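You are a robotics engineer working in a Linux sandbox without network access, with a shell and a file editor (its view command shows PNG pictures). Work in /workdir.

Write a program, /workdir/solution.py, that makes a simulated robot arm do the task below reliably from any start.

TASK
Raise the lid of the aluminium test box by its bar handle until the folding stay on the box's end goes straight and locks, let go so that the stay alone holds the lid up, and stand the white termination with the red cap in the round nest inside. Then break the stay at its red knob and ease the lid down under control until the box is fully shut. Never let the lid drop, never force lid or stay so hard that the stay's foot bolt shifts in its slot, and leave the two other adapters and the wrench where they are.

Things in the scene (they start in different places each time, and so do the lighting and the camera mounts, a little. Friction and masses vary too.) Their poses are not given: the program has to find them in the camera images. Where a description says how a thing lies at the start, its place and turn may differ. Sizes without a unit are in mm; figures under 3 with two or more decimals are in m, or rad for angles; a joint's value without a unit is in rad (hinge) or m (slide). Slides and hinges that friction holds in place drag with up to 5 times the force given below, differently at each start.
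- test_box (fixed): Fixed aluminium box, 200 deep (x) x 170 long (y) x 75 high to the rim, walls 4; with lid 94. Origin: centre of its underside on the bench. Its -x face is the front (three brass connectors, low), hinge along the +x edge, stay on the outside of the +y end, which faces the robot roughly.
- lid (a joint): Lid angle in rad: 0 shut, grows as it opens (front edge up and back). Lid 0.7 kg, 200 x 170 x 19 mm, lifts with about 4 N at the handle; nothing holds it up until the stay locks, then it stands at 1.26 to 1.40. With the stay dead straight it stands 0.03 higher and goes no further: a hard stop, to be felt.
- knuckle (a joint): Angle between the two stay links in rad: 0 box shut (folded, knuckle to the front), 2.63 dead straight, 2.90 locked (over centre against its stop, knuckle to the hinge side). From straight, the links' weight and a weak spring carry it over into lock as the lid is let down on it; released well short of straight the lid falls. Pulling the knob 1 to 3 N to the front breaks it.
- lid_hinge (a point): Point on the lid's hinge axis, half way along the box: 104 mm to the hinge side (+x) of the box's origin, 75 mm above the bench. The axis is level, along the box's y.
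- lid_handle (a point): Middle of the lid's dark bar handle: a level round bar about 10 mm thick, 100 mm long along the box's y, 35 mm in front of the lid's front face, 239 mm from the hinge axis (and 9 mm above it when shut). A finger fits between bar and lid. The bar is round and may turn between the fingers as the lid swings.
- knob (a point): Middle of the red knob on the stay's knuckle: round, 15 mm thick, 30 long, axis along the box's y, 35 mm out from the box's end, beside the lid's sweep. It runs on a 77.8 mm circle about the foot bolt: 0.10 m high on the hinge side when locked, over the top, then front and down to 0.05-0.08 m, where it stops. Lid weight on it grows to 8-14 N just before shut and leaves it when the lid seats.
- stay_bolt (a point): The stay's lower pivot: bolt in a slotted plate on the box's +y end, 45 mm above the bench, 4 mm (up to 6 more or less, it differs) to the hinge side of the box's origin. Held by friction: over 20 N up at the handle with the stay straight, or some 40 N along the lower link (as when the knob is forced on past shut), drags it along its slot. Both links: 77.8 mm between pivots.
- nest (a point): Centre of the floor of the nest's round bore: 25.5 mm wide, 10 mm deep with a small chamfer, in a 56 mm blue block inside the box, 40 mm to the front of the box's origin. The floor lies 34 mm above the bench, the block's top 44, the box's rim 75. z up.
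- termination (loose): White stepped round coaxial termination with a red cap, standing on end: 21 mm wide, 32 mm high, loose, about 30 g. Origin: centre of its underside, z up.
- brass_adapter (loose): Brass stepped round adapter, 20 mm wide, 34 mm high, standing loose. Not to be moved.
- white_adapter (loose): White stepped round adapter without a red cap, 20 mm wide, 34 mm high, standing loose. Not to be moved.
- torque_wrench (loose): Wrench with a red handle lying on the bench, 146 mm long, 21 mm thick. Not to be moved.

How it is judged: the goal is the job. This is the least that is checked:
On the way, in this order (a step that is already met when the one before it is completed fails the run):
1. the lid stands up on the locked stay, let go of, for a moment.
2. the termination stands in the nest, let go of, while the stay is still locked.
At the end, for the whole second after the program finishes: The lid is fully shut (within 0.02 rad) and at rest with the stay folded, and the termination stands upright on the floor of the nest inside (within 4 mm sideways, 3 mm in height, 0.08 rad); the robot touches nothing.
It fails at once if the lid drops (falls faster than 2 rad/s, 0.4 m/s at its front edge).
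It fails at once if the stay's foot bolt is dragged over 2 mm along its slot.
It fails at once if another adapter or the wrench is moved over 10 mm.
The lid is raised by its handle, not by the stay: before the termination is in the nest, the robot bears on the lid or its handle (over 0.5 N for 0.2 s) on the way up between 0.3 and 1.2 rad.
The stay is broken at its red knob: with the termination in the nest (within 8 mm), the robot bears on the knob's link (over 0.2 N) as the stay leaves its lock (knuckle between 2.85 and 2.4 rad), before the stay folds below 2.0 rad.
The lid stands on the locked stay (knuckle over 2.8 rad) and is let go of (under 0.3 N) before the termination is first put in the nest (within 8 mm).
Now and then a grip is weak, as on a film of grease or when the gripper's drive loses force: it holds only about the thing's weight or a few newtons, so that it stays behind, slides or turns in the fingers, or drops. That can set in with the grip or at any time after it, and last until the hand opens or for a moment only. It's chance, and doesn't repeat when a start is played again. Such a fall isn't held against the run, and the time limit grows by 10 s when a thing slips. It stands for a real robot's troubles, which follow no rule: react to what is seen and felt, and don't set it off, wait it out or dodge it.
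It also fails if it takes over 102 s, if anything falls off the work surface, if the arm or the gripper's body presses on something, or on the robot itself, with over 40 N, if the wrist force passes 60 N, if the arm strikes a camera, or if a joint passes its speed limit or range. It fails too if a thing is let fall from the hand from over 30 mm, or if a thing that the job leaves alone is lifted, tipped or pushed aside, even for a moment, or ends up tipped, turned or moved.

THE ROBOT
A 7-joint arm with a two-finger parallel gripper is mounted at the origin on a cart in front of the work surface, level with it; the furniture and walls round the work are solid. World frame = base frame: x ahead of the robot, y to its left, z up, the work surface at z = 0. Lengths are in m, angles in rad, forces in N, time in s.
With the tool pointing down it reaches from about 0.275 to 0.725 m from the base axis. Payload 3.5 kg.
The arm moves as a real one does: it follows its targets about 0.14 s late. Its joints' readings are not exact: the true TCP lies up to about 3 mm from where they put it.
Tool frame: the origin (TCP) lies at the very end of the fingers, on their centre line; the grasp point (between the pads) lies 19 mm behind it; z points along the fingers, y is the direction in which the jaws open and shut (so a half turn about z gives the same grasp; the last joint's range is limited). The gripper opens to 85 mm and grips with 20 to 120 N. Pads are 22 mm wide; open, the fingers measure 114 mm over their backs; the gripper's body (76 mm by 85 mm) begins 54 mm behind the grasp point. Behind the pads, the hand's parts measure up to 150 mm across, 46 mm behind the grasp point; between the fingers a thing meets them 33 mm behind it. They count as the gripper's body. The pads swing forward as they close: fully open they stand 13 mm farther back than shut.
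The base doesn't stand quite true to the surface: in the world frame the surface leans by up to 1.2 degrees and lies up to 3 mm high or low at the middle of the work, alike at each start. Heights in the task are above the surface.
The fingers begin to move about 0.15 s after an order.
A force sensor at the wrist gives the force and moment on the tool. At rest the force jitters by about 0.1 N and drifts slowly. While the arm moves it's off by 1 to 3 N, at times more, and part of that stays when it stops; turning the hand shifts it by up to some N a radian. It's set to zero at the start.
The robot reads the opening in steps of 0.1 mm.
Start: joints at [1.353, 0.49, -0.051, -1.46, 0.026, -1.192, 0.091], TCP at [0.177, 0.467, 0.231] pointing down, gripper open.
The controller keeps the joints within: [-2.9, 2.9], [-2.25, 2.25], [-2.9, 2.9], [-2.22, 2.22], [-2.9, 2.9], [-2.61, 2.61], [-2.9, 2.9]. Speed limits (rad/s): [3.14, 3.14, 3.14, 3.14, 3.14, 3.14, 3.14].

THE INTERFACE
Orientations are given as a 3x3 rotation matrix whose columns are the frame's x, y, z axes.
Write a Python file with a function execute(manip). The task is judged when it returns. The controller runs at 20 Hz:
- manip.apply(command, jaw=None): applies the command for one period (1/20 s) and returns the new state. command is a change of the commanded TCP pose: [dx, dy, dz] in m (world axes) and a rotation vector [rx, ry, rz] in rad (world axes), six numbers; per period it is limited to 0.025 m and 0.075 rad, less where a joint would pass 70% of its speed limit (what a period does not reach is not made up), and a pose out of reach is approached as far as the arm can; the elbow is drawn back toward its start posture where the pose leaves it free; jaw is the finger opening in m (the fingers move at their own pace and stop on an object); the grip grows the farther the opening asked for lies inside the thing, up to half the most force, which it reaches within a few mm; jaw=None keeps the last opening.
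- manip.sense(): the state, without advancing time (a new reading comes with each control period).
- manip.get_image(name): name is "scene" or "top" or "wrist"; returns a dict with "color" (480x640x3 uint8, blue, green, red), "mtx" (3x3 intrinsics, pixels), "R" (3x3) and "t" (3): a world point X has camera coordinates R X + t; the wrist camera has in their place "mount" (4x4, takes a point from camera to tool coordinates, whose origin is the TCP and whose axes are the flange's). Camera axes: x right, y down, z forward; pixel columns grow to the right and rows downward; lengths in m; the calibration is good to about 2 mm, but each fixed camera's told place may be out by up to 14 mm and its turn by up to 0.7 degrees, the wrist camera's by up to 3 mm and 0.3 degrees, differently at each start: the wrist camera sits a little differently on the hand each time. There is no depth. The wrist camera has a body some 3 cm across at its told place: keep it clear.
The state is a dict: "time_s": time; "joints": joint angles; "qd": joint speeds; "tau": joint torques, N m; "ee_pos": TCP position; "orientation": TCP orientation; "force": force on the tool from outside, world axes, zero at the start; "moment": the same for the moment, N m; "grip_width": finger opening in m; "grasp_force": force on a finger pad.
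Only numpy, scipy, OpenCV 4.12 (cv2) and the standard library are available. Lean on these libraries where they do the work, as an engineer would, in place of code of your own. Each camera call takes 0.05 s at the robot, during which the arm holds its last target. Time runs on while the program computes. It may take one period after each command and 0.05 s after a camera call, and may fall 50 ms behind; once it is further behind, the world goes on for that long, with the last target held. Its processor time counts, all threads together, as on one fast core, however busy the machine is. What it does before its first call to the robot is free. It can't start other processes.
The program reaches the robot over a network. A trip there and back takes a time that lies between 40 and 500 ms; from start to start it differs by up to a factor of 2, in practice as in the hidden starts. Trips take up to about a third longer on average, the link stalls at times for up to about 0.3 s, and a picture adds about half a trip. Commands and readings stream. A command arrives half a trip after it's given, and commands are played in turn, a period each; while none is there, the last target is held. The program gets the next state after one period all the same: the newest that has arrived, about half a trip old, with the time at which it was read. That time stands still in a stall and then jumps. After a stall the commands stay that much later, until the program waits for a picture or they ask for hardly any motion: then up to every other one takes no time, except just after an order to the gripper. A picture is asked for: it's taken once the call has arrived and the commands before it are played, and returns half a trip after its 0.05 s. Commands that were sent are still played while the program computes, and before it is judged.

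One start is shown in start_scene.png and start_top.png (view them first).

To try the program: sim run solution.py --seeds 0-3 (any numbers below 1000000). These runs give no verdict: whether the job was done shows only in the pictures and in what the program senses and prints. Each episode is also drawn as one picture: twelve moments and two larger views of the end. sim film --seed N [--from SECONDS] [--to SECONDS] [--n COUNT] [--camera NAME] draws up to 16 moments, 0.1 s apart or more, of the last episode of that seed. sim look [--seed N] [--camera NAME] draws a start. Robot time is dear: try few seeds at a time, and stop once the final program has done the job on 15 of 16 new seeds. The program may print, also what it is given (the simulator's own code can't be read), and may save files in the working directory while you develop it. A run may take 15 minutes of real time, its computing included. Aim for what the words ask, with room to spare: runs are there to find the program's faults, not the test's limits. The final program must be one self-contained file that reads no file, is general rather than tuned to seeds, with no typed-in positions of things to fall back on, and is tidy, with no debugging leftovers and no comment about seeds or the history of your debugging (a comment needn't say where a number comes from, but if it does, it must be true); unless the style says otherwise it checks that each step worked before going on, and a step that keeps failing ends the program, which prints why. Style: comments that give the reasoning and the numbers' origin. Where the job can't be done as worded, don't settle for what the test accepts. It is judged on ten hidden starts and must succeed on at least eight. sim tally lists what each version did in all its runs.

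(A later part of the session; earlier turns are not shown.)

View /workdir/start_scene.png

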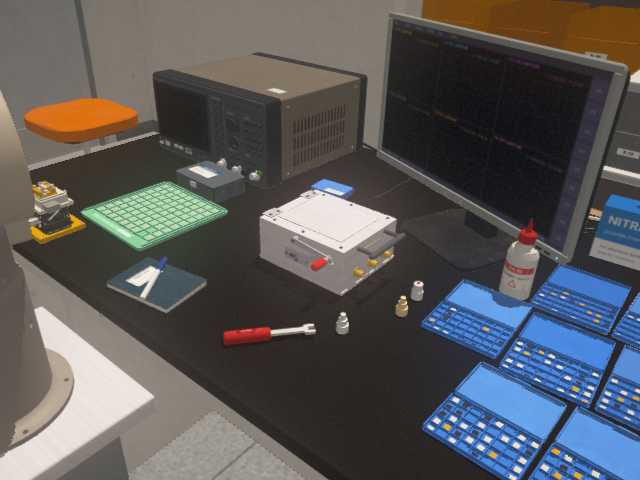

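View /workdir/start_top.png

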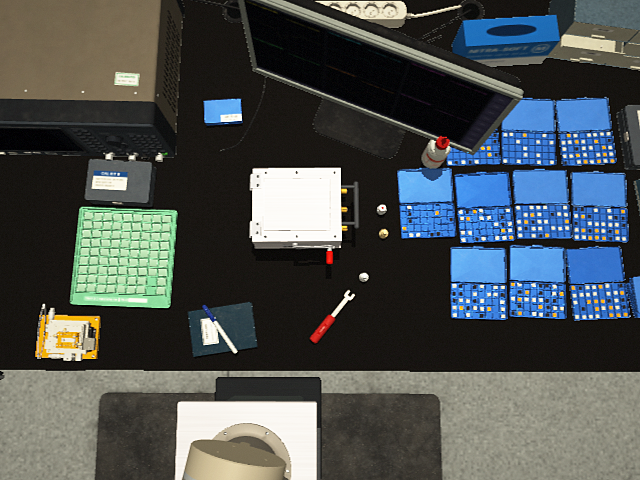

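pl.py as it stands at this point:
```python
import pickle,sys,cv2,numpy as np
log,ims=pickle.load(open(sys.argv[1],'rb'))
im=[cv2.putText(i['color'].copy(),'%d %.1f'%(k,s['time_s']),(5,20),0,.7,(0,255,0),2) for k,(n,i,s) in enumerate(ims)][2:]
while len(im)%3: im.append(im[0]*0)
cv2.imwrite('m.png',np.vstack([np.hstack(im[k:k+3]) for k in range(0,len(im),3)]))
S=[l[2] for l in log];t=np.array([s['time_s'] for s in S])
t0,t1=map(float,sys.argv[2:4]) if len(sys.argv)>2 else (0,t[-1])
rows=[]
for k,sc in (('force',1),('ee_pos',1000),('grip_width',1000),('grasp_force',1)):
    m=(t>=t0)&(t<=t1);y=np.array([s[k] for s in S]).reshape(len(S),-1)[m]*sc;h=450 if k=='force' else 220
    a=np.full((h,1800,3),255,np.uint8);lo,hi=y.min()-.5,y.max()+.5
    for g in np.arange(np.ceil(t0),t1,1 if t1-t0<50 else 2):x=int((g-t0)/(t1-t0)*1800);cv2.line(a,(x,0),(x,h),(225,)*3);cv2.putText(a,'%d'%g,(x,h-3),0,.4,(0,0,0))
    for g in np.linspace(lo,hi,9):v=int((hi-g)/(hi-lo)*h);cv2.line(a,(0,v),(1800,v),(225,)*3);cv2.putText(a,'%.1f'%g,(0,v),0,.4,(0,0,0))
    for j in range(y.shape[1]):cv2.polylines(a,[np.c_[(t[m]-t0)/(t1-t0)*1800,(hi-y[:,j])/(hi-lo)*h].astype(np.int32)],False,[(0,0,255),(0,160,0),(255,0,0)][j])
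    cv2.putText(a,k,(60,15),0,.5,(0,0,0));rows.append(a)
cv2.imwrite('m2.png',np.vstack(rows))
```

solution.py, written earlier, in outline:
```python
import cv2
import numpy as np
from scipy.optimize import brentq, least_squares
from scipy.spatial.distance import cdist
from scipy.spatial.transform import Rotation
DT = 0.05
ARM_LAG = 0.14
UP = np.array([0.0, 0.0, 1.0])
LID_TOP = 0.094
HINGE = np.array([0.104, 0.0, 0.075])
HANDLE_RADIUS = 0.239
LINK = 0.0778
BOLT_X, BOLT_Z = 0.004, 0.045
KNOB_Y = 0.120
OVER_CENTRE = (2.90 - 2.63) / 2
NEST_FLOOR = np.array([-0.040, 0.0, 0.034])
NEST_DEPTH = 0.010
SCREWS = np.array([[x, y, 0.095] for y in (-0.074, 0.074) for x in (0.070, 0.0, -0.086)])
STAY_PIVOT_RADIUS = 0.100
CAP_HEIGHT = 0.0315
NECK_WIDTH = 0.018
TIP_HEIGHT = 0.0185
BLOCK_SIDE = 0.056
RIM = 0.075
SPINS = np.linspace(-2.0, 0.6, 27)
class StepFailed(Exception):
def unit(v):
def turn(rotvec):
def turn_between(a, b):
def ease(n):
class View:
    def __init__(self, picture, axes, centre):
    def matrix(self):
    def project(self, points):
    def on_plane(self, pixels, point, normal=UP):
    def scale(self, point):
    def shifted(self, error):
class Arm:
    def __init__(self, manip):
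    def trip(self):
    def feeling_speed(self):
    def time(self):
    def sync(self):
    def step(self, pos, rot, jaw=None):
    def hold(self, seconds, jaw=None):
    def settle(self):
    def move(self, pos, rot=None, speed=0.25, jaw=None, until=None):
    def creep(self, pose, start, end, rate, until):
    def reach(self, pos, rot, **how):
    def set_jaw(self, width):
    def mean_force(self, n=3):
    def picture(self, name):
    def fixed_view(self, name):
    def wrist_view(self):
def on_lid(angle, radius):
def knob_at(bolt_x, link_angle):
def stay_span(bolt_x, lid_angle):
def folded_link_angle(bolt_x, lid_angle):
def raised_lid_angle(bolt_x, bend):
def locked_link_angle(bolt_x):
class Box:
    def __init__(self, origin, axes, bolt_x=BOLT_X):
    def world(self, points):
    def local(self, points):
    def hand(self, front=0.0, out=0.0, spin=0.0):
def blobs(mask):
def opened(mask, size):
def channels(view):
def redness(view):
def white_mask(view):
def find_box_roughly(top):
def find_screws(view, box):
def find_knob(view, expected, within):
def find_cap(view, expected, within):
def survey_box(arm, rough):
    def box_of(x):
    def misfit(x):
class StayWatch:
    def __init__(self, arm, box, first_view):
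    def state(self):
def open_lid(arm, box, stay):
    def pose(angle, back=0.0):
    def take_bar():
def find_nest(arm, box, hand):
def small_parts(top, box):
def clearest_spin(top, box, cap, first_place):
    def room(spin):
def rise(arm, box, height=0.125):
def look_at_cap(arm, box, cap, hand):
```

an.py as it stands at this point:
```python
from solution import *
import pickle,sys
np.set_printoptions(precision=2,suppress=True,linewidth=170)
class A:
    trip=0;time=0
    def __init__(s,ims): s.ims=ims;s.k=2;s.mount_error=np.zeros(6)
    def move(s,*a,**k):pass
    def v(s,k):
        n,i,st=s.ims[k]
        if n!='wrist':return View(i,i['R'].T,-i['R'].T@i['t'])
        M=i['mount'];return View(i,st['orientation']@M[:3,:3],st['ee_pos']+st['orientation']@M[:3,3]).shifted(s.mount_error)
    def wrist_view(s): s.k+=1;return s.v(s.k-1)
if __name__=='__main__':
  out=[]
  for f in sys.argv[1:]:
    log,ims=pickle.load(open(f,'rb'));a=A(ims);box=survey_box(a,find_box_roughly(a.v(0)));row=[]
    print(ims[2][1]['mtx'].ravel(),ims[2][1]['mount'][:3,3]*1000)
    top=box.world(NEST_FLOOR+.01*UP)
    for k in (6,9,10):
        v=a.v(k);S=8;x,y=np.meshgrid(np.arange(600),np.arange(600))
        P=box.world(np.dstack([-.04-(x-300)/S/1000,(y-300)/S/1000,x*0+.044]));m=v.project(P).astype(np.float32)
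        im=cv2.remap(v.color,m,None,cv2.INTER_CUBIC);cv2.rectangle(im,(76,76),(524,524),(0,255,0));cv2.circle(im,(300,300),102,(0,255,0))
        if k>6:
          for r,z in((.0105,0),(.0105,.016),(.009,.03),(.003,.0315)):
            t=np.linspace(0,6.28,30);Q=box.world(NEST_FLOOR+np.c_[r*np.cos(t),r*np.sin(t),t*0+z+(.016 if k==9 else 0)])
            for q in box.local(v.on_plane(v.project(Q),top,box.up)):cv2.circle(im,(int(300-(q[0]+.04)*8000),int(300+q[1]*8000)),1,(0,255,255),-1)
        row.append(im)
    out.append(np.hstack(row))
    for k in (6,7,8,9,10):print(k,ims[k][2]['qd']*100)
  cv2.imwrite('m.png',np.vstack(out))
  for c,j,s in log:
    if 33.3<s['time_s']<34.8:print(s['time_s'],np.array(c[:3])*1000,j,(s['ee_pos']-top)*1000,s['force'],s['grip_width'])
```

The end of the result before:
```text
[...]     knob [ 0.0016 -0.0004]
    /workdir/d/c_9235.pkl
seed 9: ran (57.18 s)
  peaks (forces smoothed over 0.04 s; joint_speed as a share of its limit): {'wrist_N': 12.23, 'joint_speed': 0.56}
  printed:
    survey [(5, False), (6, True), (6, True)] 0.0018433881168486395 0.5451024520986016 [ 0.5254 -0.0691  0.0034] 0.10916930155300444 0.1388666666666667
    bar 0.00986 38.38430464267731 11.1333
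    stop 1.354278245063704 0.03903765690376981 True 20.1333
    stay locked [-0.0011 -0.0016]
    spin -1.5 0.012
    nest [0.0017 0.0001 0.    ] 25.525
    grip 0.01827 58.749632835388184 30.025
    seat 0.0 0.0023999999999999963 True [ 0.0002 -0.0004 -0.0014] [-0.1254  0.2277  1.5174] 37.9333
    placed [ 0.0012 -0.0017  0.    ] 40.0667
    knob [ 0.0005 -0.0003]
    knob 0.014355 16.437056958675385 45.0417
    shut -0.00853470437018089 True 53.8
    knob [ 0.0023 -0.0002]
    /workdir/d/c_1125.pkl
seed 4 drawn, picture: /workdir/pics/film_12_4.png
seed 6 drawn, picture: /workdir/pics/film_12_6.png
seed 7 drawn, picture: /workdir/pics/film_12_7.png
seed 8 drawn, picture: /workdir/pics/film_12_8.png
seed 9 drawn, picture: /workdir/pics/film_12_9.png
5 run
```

```bash
cd /workdir; sed -i 's/\]\[2:\]/][6:]/' pl.py; python3 pl.py d/c_4209.pkl 28 37
```

View /workdir/m.png

View /workdir/m2.png

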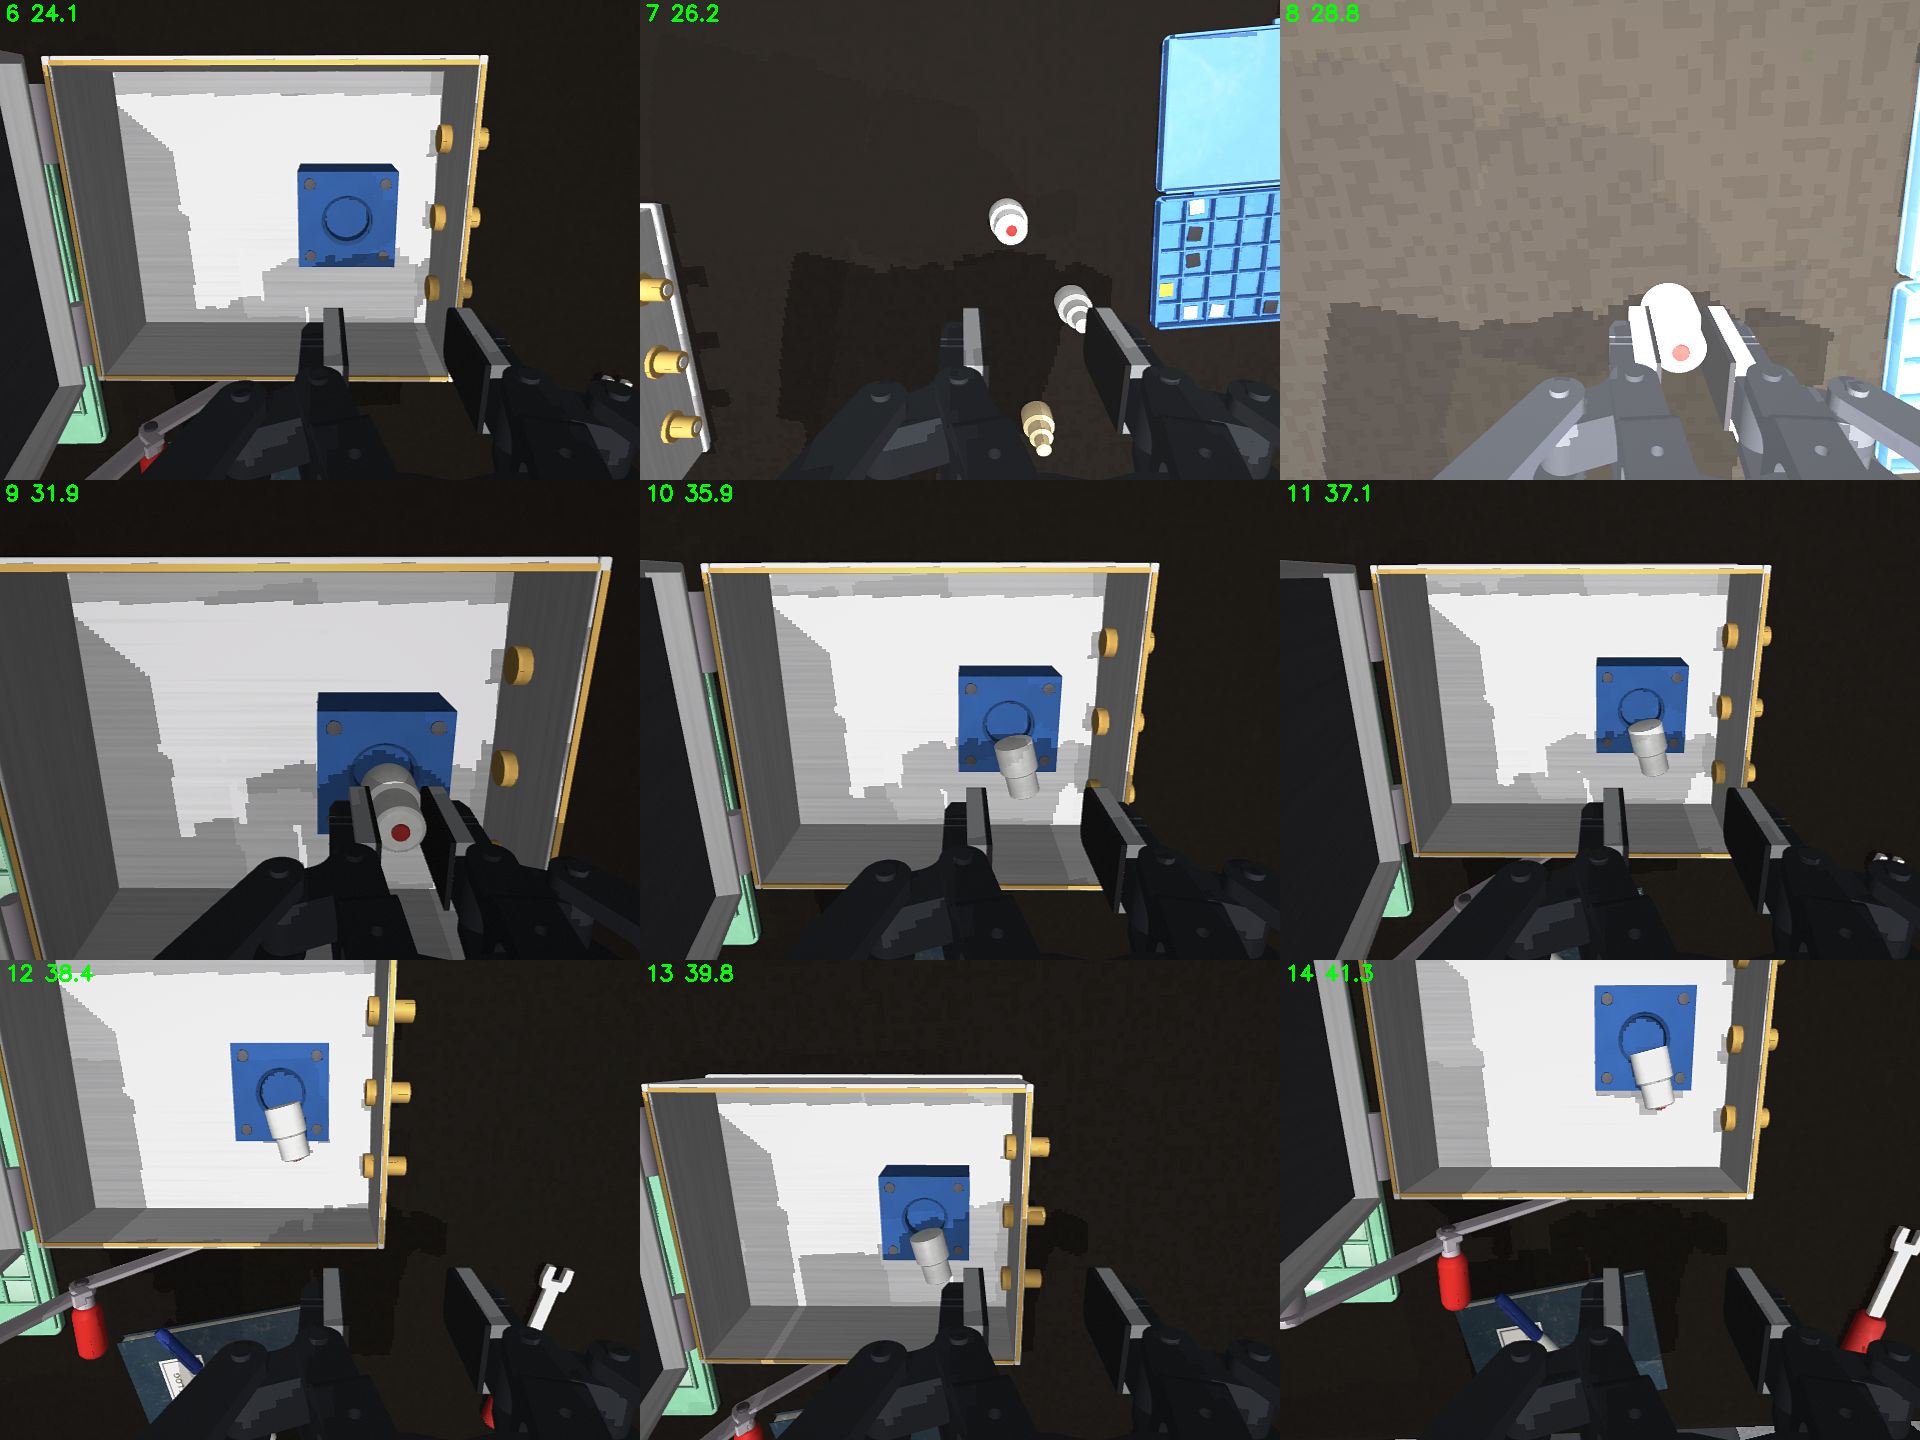

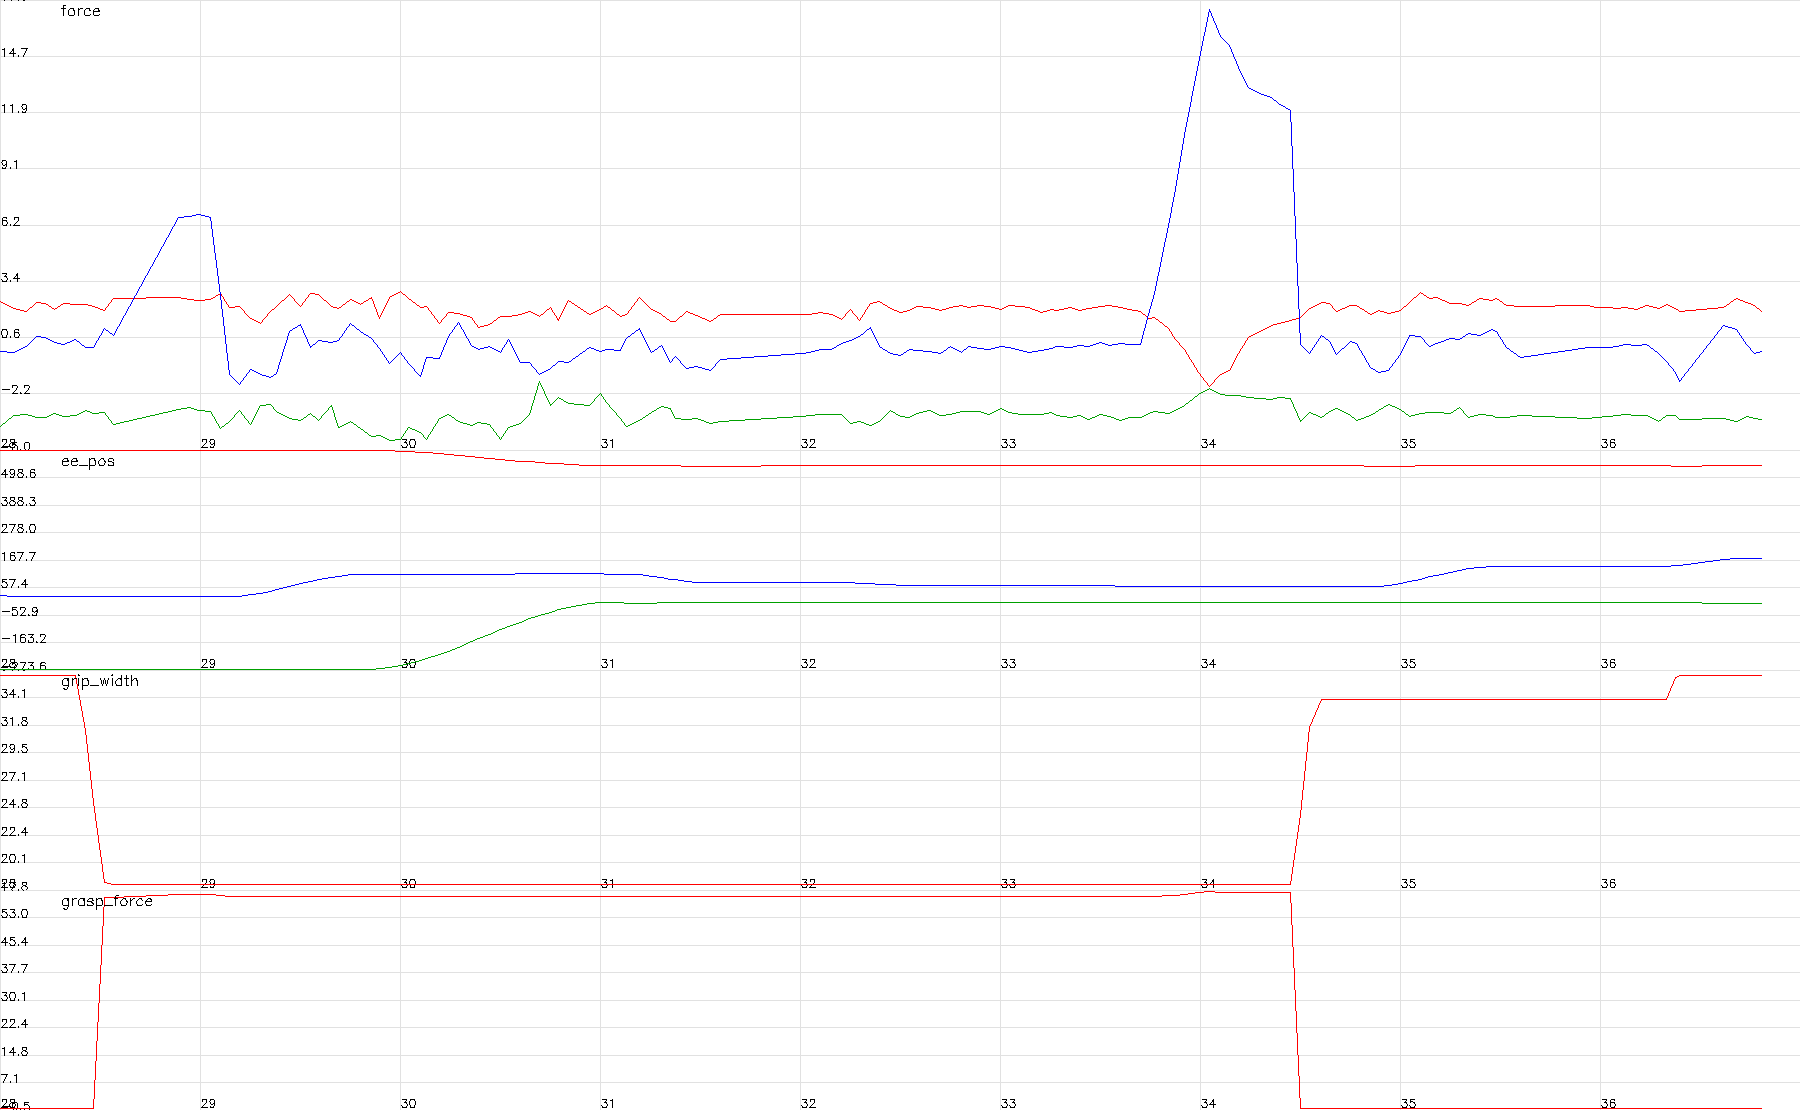

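```bash
cd /workdir; sed -i 's/(.016 if k==9/(.022 if k==9/; s/33.3<s\[.time_s.\]<34.8/31.0<s["time_s"]<34.0/; s/,s\[.grip_width.\])/,turn_between(box.hand(),s["orientation"])*1000,s["joints"]*1000)/; /for k in (6,7,8,9,10)/d' an.py; python3 an.py d/c_5344.pkl d/c_1125.pkl d/c_4209.pkl
```

View /workdir/m.png

```text
survey [(6, False), (6, True), (6, True)] -0.0029790939298460616 0.46761407519613957 [ 0.55 -0.09  0.  ] -0.10800476490136383 0
[447.8    0.   321.7    0.   447.8  238.54   0.     0.     1.  ] [  78.84  -22.2  -143.75]
survey [(5, False), (6, True), (6, True)] 0.0018433881168486395 0.5451024520986016 [ 0.53 -0.07  0.  ] 0.10916930155300444 0
[447.8    0.   321.7    0.   447.8  238.54   0.     0.     1.  ] [  78.85  -22.2  -143.75]
survey [(6, False), (6, True), (6, True)] 0.005469839020592373 0.6336994413391848 [0.55 0.03 0.  ] -0.05025295722257721 0
[447.8    0.   321.7    0.   447.8  238.54   0.     0.     1.  ] [  78.85  -22.2  -143.75]
31.0333 [ 0.01  0.   -5.27] None [ 3.12  1.3  64.27] [ 2.18 -2.67  0.02] [ 1.49 -1.72  3.64] [   88.46   703.44     9.63 -1476.11    -5.56  -959.13   145.61]
31.1 [ 0.    0.   -4.45] None [ 2.9   0.74 63.94] [ 1.64 -3.46 -0.03] [ 0.66 -2.31  0.51] [   89.21   703.69     7.77 -1477.52    -5.18  -956.95   147.85]
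31.1333 [ 0.    0.   -3.07] None [ 3.33  0.36 63.82] [ 1.75 -3.88  0.55] [ 0.33 -3.91 -0.62] [   89.29   703.88     6.89 -1477.94    -5.08  -954.78   148.34]
31.2 [ 0.    0.   -1.15] None [ 4.07  0.13 60.91] [ 2.58 -3.56  1.03] [ 0.2  -6.1  -1.66] [   89.69   708.23     5.71 -1480.33    -4.61  -945.86   148.62]
31.2583 [0. 0. 0.] None [ 3.68  0.32 55.34] [ 2.01 -3.14 -0.18] [ 0.45 -4.88 -2.03] [   90.19   716.37     5.17 -1484.71    -3.81  -934.54   148.62]
31.3083 [0. 0. 0.] None [ 2.92  0.55 49.44] [ 1.75 -2.87  0.19] [ 0.54 -2.64 -2.11] [   90.78   725.02     4.77 -1489.23    -3.17  -923.58   148.62]
31.35 [0. 0. 0.] None [ 2.23  0.73 44.35] [ 1.39 -2.98 -0.67] [ 0.54 -0.61 -2.11] [   91.33   732.64     4.42 -1492.93    -2.69  -914.27   148.62]
31.375 [0. 0. 0.] None [ 1.87  0.83 41.43] [ 1.41 -3.44 -0.34] [ 0.52  0.46 -2.12] [   91.64   737.06     4.2  -1494.96    -2.42  -908.89   148.62]
31.4333 [0. 0. 0.] None [ 1.26  0.98 35.57] [ 1.9  -3.52 -0.96] [ 0.42  2.31 -1.86] [   92.34   746.1      3.61 -1498.77    -1.86  -897.9    148.27]
31.4833 [0. 0. 0.] None [ 0.94  1.09 32.08] [ 1.7  -3.46 -0.84] [ 0.33  3.32 -1.48] [   92.88   751.63     3.11 -1500.84    -1.44  -891.3    147.8 ]
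31.55 [0. 0. 0.] None [ 1.    1.18 30.09] [ 1.42 -3.72 -1.06] [ 0.22  3.23 -1.08] [   93.57   754.96     2.39 -1501.79    -0.98  -886.94   147.26]
31.6 [0. 0. 0.] None [ 1.51  1.22 30.09] [ 1.75 -3.6  -0.49] [ 0.14  1.82 -0.81] [   94.06   755.16     1.79 -1501.58    -0.73  -885.56   146.91]
32.0083 [ 0.04 -0.01 -1.07] None [ 1.71  1.42 30.38] [ 1.76 -3.34 -0.2 ] [ 0.15  0.29 -0.13] [   96.06   754.99    -0.8  -1501.55     1.39  -884.24   144.98]
32.05 [ 0.11 -0.02 -2.55] None [ 1.67  1.43 30.33] [ 1.76 -3.29 -0.14] [ 0.17  0.4  -0.12] [   96.06   755.05    -0.8  -1501.58     1.44  -884.25   144.94]
32.1 [ 0.13 -0.02 -3.05] None [ 1.69  1.43 30.36] [ 1.87 -3.28  0.01] [ 0.2   0.32 -0.12] [   96.06   755.01    -0.81 -1501.55     1.47  -884.24   144.92]
32.1583 [ 0.11 -0.02 -2.55] None [ 1.73  1.44 30.37] [ 1.74 -3.25  0.01] [ 0.21  0.23 -0.08] [   96.08   755.01    -0.84 -1501.53     1.49  -884.18   144.87]
32.2083 [ 0.04 -0.01 -1.07] None [ 2.06  1.47 30.06] [ 1.5  -3.28  0.29] [ 0.3  -0.5  -0.05] [   96.12   755.63    -0.92 -1501.44     1.59  -882.91   144.74]
32.25 [0. 0. 0.] None [ 2.53  1.44 29.24] [ 2.02 -3.73  0.43] [ 0.27 -1.45 -0.08] [   96.24   757.22    -1.22 -1501.38     1.71  -880.43   144.6 ]
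32.3 [0. 0. 0.] None [ 3.09  1.43 27.49] [ 1.45 -3.62  0.63] [ 0.25 -2.33 -0.1 ] [   96.4    760.48    -1.57 -1501.45     1.91  -876.22   144.41]
32.35 [0. 0. 0.] None [ 3.65  1.5  25.15] [ 2.32 -3.81  1.11] [ 0.33 -2.95 -0.01] [   96.54   764.79    -1.76 -1501.52     2.11  -871.22   144.19]
32.4 [0. 0. 0.] None [ 3.41  1.56 22.56] [ 2.38 -3.61  0.13] [ 0.35 -1.89  0.09] [   96.66   769.08    -1.85 -1502.52     2.38  -866.99   143.96]
32.45 [0. 0. 0.] None [ 2.61  1.56 20.56] [ 2.05 -3.07 -0.2 ] [0.32 0.19 0.11] [   96.78   772.15    -1.98 -1503.83     2.73  -864.68   143.74]
32.5 [0. 0. 0.] None [ 2.15  1.5  19.71] [ 1.86 -3.34 -0.31] [0.19 1.21 0.1 ] [   96.96   773.43    -2.32 -1504.55     3.    -863.72   143.52]
32.55 [0. 0. 0.] None [ 2.29  1.42 19.72] [ 1.97 -3.4   0.  ] [0.06 0.7  0.1 ] [   97.19   773.51    -2.76 -1504.54     3.17  -863.15   143.31]
32.5833 [0. 0. 0.] None [ 2.48  1.37 19.87] [ 2.13 -3.21 -0.03] [-0.02  0.12  0.1 ] [   97.34   773.34    -3.08 -1504.42     3.29  -862.86   143.17]
32.65 [0. 0. 0.] None [ 2.45  1.33 19.85] [ 2.1  -3.06 -0.08] [-0.08  0.02  0.07] [   97.6    773.41    -3.55 -1504.48     3.63  -862.64   142.89]
32.7 [0. 0. 0.] None [ 2.35  1.36 19.8 ] [ 1.95 -3.32 -0.19] [-0.    0.17  0.05] [   97.76   773.49    -3.78 -1504.54     3.96  -862.65   142.69]
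32.75 [ 0.   0.  -0.3] None [ 2.41  1.38 19.92] [ 2.1  -3.28  0.16] [ 0.02 -0.08  0.11] [   97.95   773.36    -4.04 -1504.44     4.19  -862.63   142.49]
32.8083 [ 0.   0.  -0.3] None [ 2.33  1.39 19.91] [ 2.2  -3.12 -0.16] [0.01 0.01 0.14] [   98.16   773.4     -4.35 -1504.49     4.48  -862.63   142.26]
32.8417 [ 0.   0.  -0.3] None [ 2.27  1.39 19.88] [ 2.08 -3.09  0.13] [0.02 0.11 0.12] [   98.25   773.46    -4.51 -1504.51     4.66  -862.64   142.14]
32.9 [ 0.   0.  -0.3] None [ 2.28  1.37 19.95] [ 2.21 -3.1   0.06] [ 0.03 -0.02  0.1 ] [   98.43   773.39    -4.83 -1504.47     4.95  -862.63   141.92]
32.9417 [ 0.   0.  -0.3] None [ 2.26  1.36 19.98] [ 2.15 -3.27 -0.02] [ 0.02 -0.05  0.11] [   98.56   773.38    -5.06 -1504.46     5.13  -862.63   141.76]
33.0 [ 0.   0.  -0.3] None [ 2.32  1.36 19.93] [ 1.98 -2.94  0.17] [ 0.04 -0.32  0.09] [   98.74   773.48    -5.37 -1504.49     5.42  -862.23   141.55]
33.05 [ 0.   0.  -0.3] None [ 2.46  1.37 19.75] [ 2.22 -3.14  0.12] [ 0.05 -0.67  0.1 ] [   98.9    773.9     -5.63 -1504.4      5.64  -861.54   141.37]
33.1 [ 0.   0.  -0.3] None [ 2.37  1.37 19.34] [ 2.16 -3.25 -0.04] [ 0.06 -0.38  0.1 ] [   99.04   774.63    -5.85 -1504.5      5.89  -861.     141.19]
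33.1417 [ 0.   0.  -0.3] None [ 2.33  1.39 19.01] [ 2.11 -3.25 -0.13] [ 0.08 -0.2   0.09] [   99.15   775.27    -6.02 -1504.49     6.1   -860.56   141.04]
33.2083 [ 0.   0.  -0.3] None [ 2.33  1.39 18.53] [ 1.87 -3.24 -0.05] [ 0.07 -0.11  0.1 ] [   99.34   776.19    -6.33 -1504.47     6.39  -859.75   140.81]
33.2583 [ 0.   0.  -0.3] None [ 2.34  1.39 18.2 ] [ 1.99 -3.16  0.05] [ 0.06 -0.07  0.1 ] [   99.48   776.84    -6.56 -1504.48     6.62  -859.13   140.64]
33.2833 [ 0.   0.  -0.3] None [ 2.35  1.39 18.04] [ 1.93 -3.33  0.14] [ 0.06 -0.07  0.1 ] [   99.55   777.14    -6.68 -1504.47     6.73  -858.83   140.55]
33.35 [ 0.   0.  -0.3] None [ 2.4   1.38 17.66] [ 2.11 -3.4   0.08] [ 0.06 -0.14  0.09] [   99.73   777.9     -7.   -1504.46     7.01  -858.02   140.33]
33.4 [ 0.   0.  -0.3] None [ 2.43  1.38 17.37] [ 1.96 -3.33  0.17] [ 0.06 -0.19  0.09] [   99.87   778.46    -7.22 -1504.46     7.23  -857.41   140.17]
33.4417 [ 0.   0.  -0.3] None [ 2.46  1.39 17.13] [ 2.03 -3.52  0.13] [ 0.06 -0.25  0.09] [   99.98   778.92    -7.4  -1504.46     7.4   -856.89   140.04]
33.5 [ 0.   0.  -0.3] None [ 2.51  1.4  16.8 ] [ 2.13 -3.25  0.34] [ 0.07 -0.33  0.1 ] [  100.13   779.57    -7.65 -1504.45     7.64  -856.18   139.85]
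33.55 [ 0.   0.  -0.3] None [ 2.54  1.4  16.51] [ 2.19 -3.37  0.19] [ 0.08 -0.38  0.1 ] [  100.26   780.12    -7.86 -1504.46     7.85  -855.57   139.7 ]
33.6 [ 0.   0.  -0.3] None [ 2.57  1.4  16.24] [ 2.1  -3.58  0.3 ] [ 0.08 -0.42  0.1 ] [  100.38   780.65    -8.05 -1504.46     8.04  -855.     139.55]
33.65 [ 0.   0.  -0.3] None [ 2.62  1.41 15.98] [ 1.99 -3.4   0.26] [ 0.09 -0.51  0.1 ] [  100.49   781.16    -8.25 -1504.45     8.22  -854.42   139.4 ]
33.7 [ 0.   0.  -0.3] None [ 2.66  1.41 15.71] [ 1.91 -3.4   0.25] [ 0.1  -0.59  0.1 ] [  100.61   781.68    -8.45 -1504.44     8.42  -853.81   139.26]
33.7417 [ 0.   0.  -0.3] None [ 2.69  1.4  15.5 ] [ 1.57 -3.23  1.75] [ 0.08 -0.62  0.11] [  100.72   782.11    -8.63 -1504.42     8.56  -853.39   139.13]
33.775 [ 0.   0.  -0.3] None [ 2.75  1.38 15.4 ] [ 1.58 -3.1   2.82] [ 0.03 -0.75  0.12] [  100.81   782.35    -8.81 -1504.36     8.66  -853.08   139.02]
33.8417 [ 0.   0.  -0.3] None [ 2.89  1.29 15.25] [ 1.04 -3.2   6.2 ] [-0.11 -1.09  0.11] [  100.99   782.76    -9.21 -1504.23     8.81  -852.48   138.82]
33.875 [-0.   -0.    2.27] None [ 2.95  1.25 15.19] [ 0.51 -3.08  8.04] [-0.18 -1.26  0.1 ] [  101.08   782.95    -9.42 -1504.15     8.91  -852.2    138.72]
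33.925 [0. 0. 0.] None [ 3.07  1.19 15.11] [-0.02 -2.82 10.79] [-0.28 -1.55  0.05] [  101.21   783.22    -9.72 -1504.03     9.02  -851.78   138.61]
33.9917 [0. 0. 0.] None [ 3.13  1.14 15.01] [-1.16 -2.24 14.33] [-0.39 -1.72  0.06] [  101.45   783.5    -10.12 -1503.95     9.23  -851.43   138.41]
```

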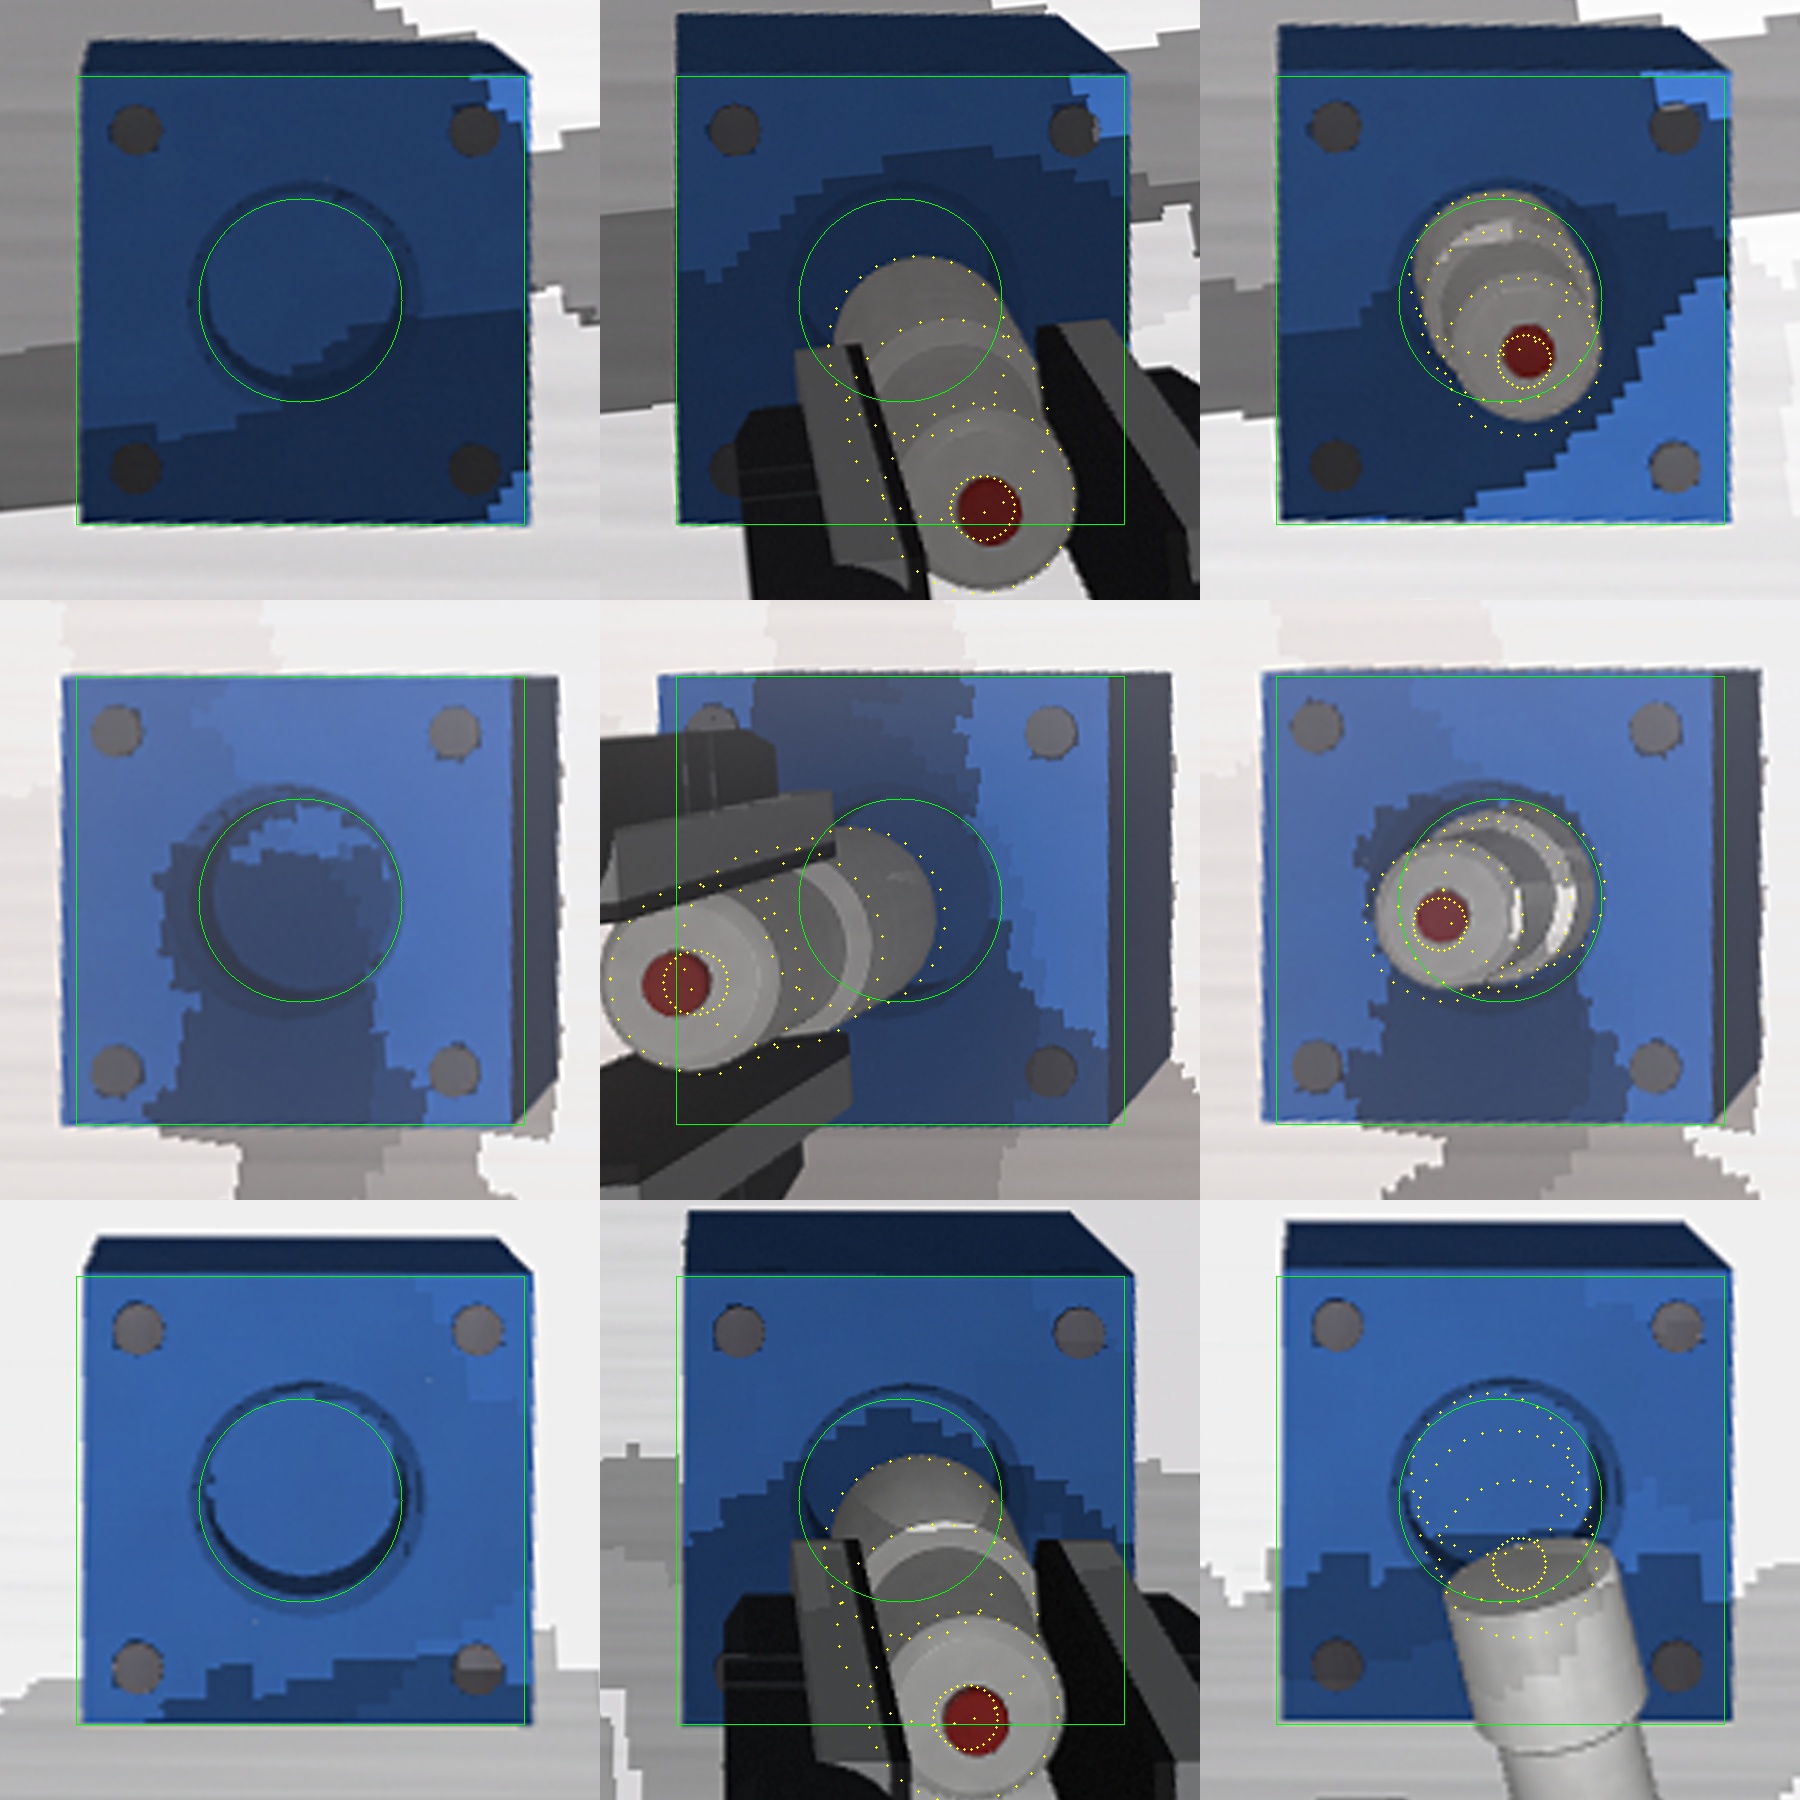

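```bash
cd /workdir; cat > mo.py <<'E'
from solution import *
import pickle,ik,itertools
np.set_printoptions(precision=3,suppress=True,linewidth=170)
for f,a,b in (('c_4209',33.6,34.4),('b_3581',33.5,34.0),('b_3581',18.7,19.6)):
    log,_=pickle.load(open(f'd/{f}.pkl','rb'));S=[l[2] for l in log]
    F0,M0=[np.mean([s[k] for s in S if a-.4<s['time_s']<a],0) for k in('force','moment')]
    for s in [s for s in S if a<s['time_s']<b][::2]:print(f,s['time_s'],s['force']-F0,s['moment']-M0)
for c,yaw in itertools.product([(.63,-.095),(.52,.05)],(-14,14)):
    B=Box(np.r_[c,0],turn([0,0,np.radians(90+yaw)]));q=ik.q0;print(c,yaw)
    for p,h in (((-0.01, 0.0, 0.29), B.hand(0.2, 0.1, 1.3)),((-0.02, 0.08, 0.25), B.hand(0.0, 0.3)),((-0.13, 0.07, 0.24), B.hand(0.45, 0.2))):
        q,_=ik.go(q,B.world(p),h,40);print(' view',q)
    for a,bk in ((0,.04),(0,0),(.5,0),(1,0),(1.4,0),(1.4,.045)):
        h=B.hand(.8-.33*a,np.clip(.26+.75*B.skew,.1,.42));q,_=ik.go(q,B.world(on_lid(a,.239))+(.016-bk)*h[:,2],h);print(' ',a,q,ik.fk(q)[3][6])
E
python3 mo.py
```

```text
c_4209 33.65 [-0.035 -0.077  0.131] [ 0.003  0.008 -0.001]
c_4209 33.7417 [-0.457  0.09   1.617] [0.015 0.075 0.001]
c_4209 33.8417 [-0.987  0.125  6.065] [0.047 0.222 0.008]
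c_4209 33.925 [-2.051  0.506 10.66 ] [0.149 0.406 0.011]
c_4209 34.05 [-3.872  1.357 16.888] [0.326 0.75  0.013]
c_4209 34.15 [-3.059  1.03  15.128] [0.277 0.601 0.01 ]
c_4209 34.2417 [-1.423  0.902 12.997] [ 0.232  0.246 -0.002]
c_4209 34.3583 [-0.83   0.797 12.518] [ 0.207  0.129 -0.004]
b_3581 33.5167 [-0.202 -0.019 -0.119] [ 0.005 -0.007  0.016]
b_3581 33.6 [-0.021  0.125  0.313] [-0.004  0.016  0.02 ]
b_3581 33.7 [-2.459  1.508 12.648] [0.342 0.543 0.012]
b_3581 33.8083 [-4.736  2.857 22.689] [0.665 0.996 0.002]
b_3581 33.9083 [-5.667  3.281 29.396] [ 0.74   1.211 -0.005]
b_3581 33.9417 [-5.738  3.793 30.426] [ 0.824  1.237 -0.002]
b_3581 18.7083 [-0.008  0.313  0.01 ] [0.031 0.019 0.012]
b_3581 18.8167 [-0.232  0.44  -0.159] [0.065 0.045 0.039]
b_3581 18.9083 [-0.532 -1.27  -0.519] [-0.285  0.108 -0.017]
b_3581 18.9917 [-0.622 -1.696 -0.727] [-0.331  0.139 -0.016]
b_3581 19.1167 [-0.956 -3.022 -1.585] [-0.624  0.224 -0.057]
b_3581 19.2083 [-1.367 -4.316 -1.789] [-0.899  0.306 -0.1  ]
b_3581 19.3083 [-1.415 -5.907 -2.258] [-1.207  0.342 -0.145]
b_3581 19.3917 [-1.386 -6.755 -2.614] [-1.377  0.352 -0.189]
b_3581 19.5083 [-1.35  -8.019 -3.202] [-1.627  0.366 -0.244]
(0.63, -0.095) -14
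 view [-0.247  0.65   0.126 -0.963  0.114 -1.414 -1.208]
 view [ 0.131  0.442 -0.229 -1.576  0.059 -0.839  0.149]
 view [-0.68   0.545  0.159 -1.335  0.429 -1.229 -0.395]
  0 [-0.939  1.061  0.533 -0.919  0.323 -1.442 -0.4  ] [ 0.542 -0.363  0.226]
  0 [-0.918  1.075  0.545 -0.99   0.318 -1.347 -0.406] [ 0.553 -0.336  0.199]
  0.5 [-0.779  0.813  0.446 -1.069  0.33  -1.354 -0.258] [ 0.566 -0.283  0.33 ]
  1 [-0.53   0.641  0.353 -1.072  0.266 -1.362 -0.028] [ 0.592 -0.18   0.427]
  1.4 [-0.274  0.606  0.297 -1.02   0.144 -1.367  0.203] [ 0.619 -0.073  0.467]
  1.4 [-0.301  0.581  0.315 -0.934  0.139 -1.481  0.211] [ 0.611 -0.086  0.509]
(0.63, -0.095) 14
 view [-0.307  0.744  0.268 -0.766  0.041 -1.623 -1.642]
 view [-0.176  0.451 -0.071 -1.477  0.206 -0.956 -0.578]
 view [-0.734  0.874  0.515 -0.702  0.095 -1.724 -0.555]
  0 [-0.926  1.289  1.032 -0.464 -0.097 -1.757 -0.497] [ 0.614 -0.376  0.215]
  0 [-0.9    1.282  0.923 -0.577 -0.001 -1.627 -0.524] [ 0.624 -0.347  0.189]
  0.5 [-0.818  0.939  0.615 -0.873  0.263 -1.448 -0.559] [ 0.611 -0.296  0.319]
  1 [-0.628  0.631  0.394 -1.142  0.392 -1.286 -0.552] [ 0.586 -0.194  0.415]
  1.4 [-0.354  0.452  0.213 -1.326  0.407 -1.129 -0.476] [ 0.559 -0.089  0.454]
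  1.4 [-0.373  0.418  0.182 -1.263  0.42  -1.238 -0.48 ] [ 0.545 -0.107  0.493]
(0.52, 0.05) -14
 view [ 0.155  0.395 -0.118 -1.419  0.223 -1.183 -1.066]
 view [ 0.757  0.284 -0.439 -1.874 -0.067 -0.76   0.635]
 view [-0.302  0.275 -0.156 -1.789  0.608 -1.047 -0.462]
  0 [-0.792  0.784  0.212 -1.578  0.704 -1.132 -0.759] [ 0.432 -0.218  0.226]
  0 [-0.782  0.814  0.274 -1.628  0.706 -1.026 -0.758] [ 0.443 -0.191  0.199]
  0.5 [-0.55   0.52   0.159 -1.637  0.647 -1.088 -0.471] [ 0.456 -0.138  0.33 ]
  1 [-0.19   0.359  0.072 -1.552  0.479 -1.111 -0.046] [ 0.482 -0.035  0.427]
  1.4 [ 0.117  0.369  0.046 -1.428  0.278 -1.129  0.328] [0.509 0.072 0.467]
  1.4 [ 0.099  0.329  0.036 -1.357  0.277 -1.244  0.332] [0.501 0.059 0.509]
(0.52, 0.05) 14
 view [ 0.043  0.455 -0.016 -1.302  0.23  -1.334 -1.554]
 view [ 0.381  0.229 -0.304 -1.847  0.159 -0.784 -0.245]
 view [-0.494  0.516  0.101 -1.395  0.438 -1.364 -0.722]
  0 [-0.82   0.91   0.373 -1.346  0.596 -1.231 -0.907] [ 0.504 -0.231  0.215]
  0 [-0.796  0.934  0.407 -1.394  0.595 -1.138 -0.91 ] [ 0.514 -0.202  0.189]
  0.5 [-0.639  0.614  0.282 -1.52   0.656 -1.128 -0.831] [ 0.501 -0.151  0.319]
  1 [-0.308  0.347  0.108 -1.618  0.64  -1.057 -0.641] [ 0.476 -0.049  0.415]
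  1.4 [ 0.106  0.221 -0.028 -1.686  0.491 -0.908 -0.334] [0.449 0.056 0.454]
  1.4 [ 0.121  0.175 -0.094 -1.626  0.484 -1.025 -0.329] [0.435 0.038 0.493]
```

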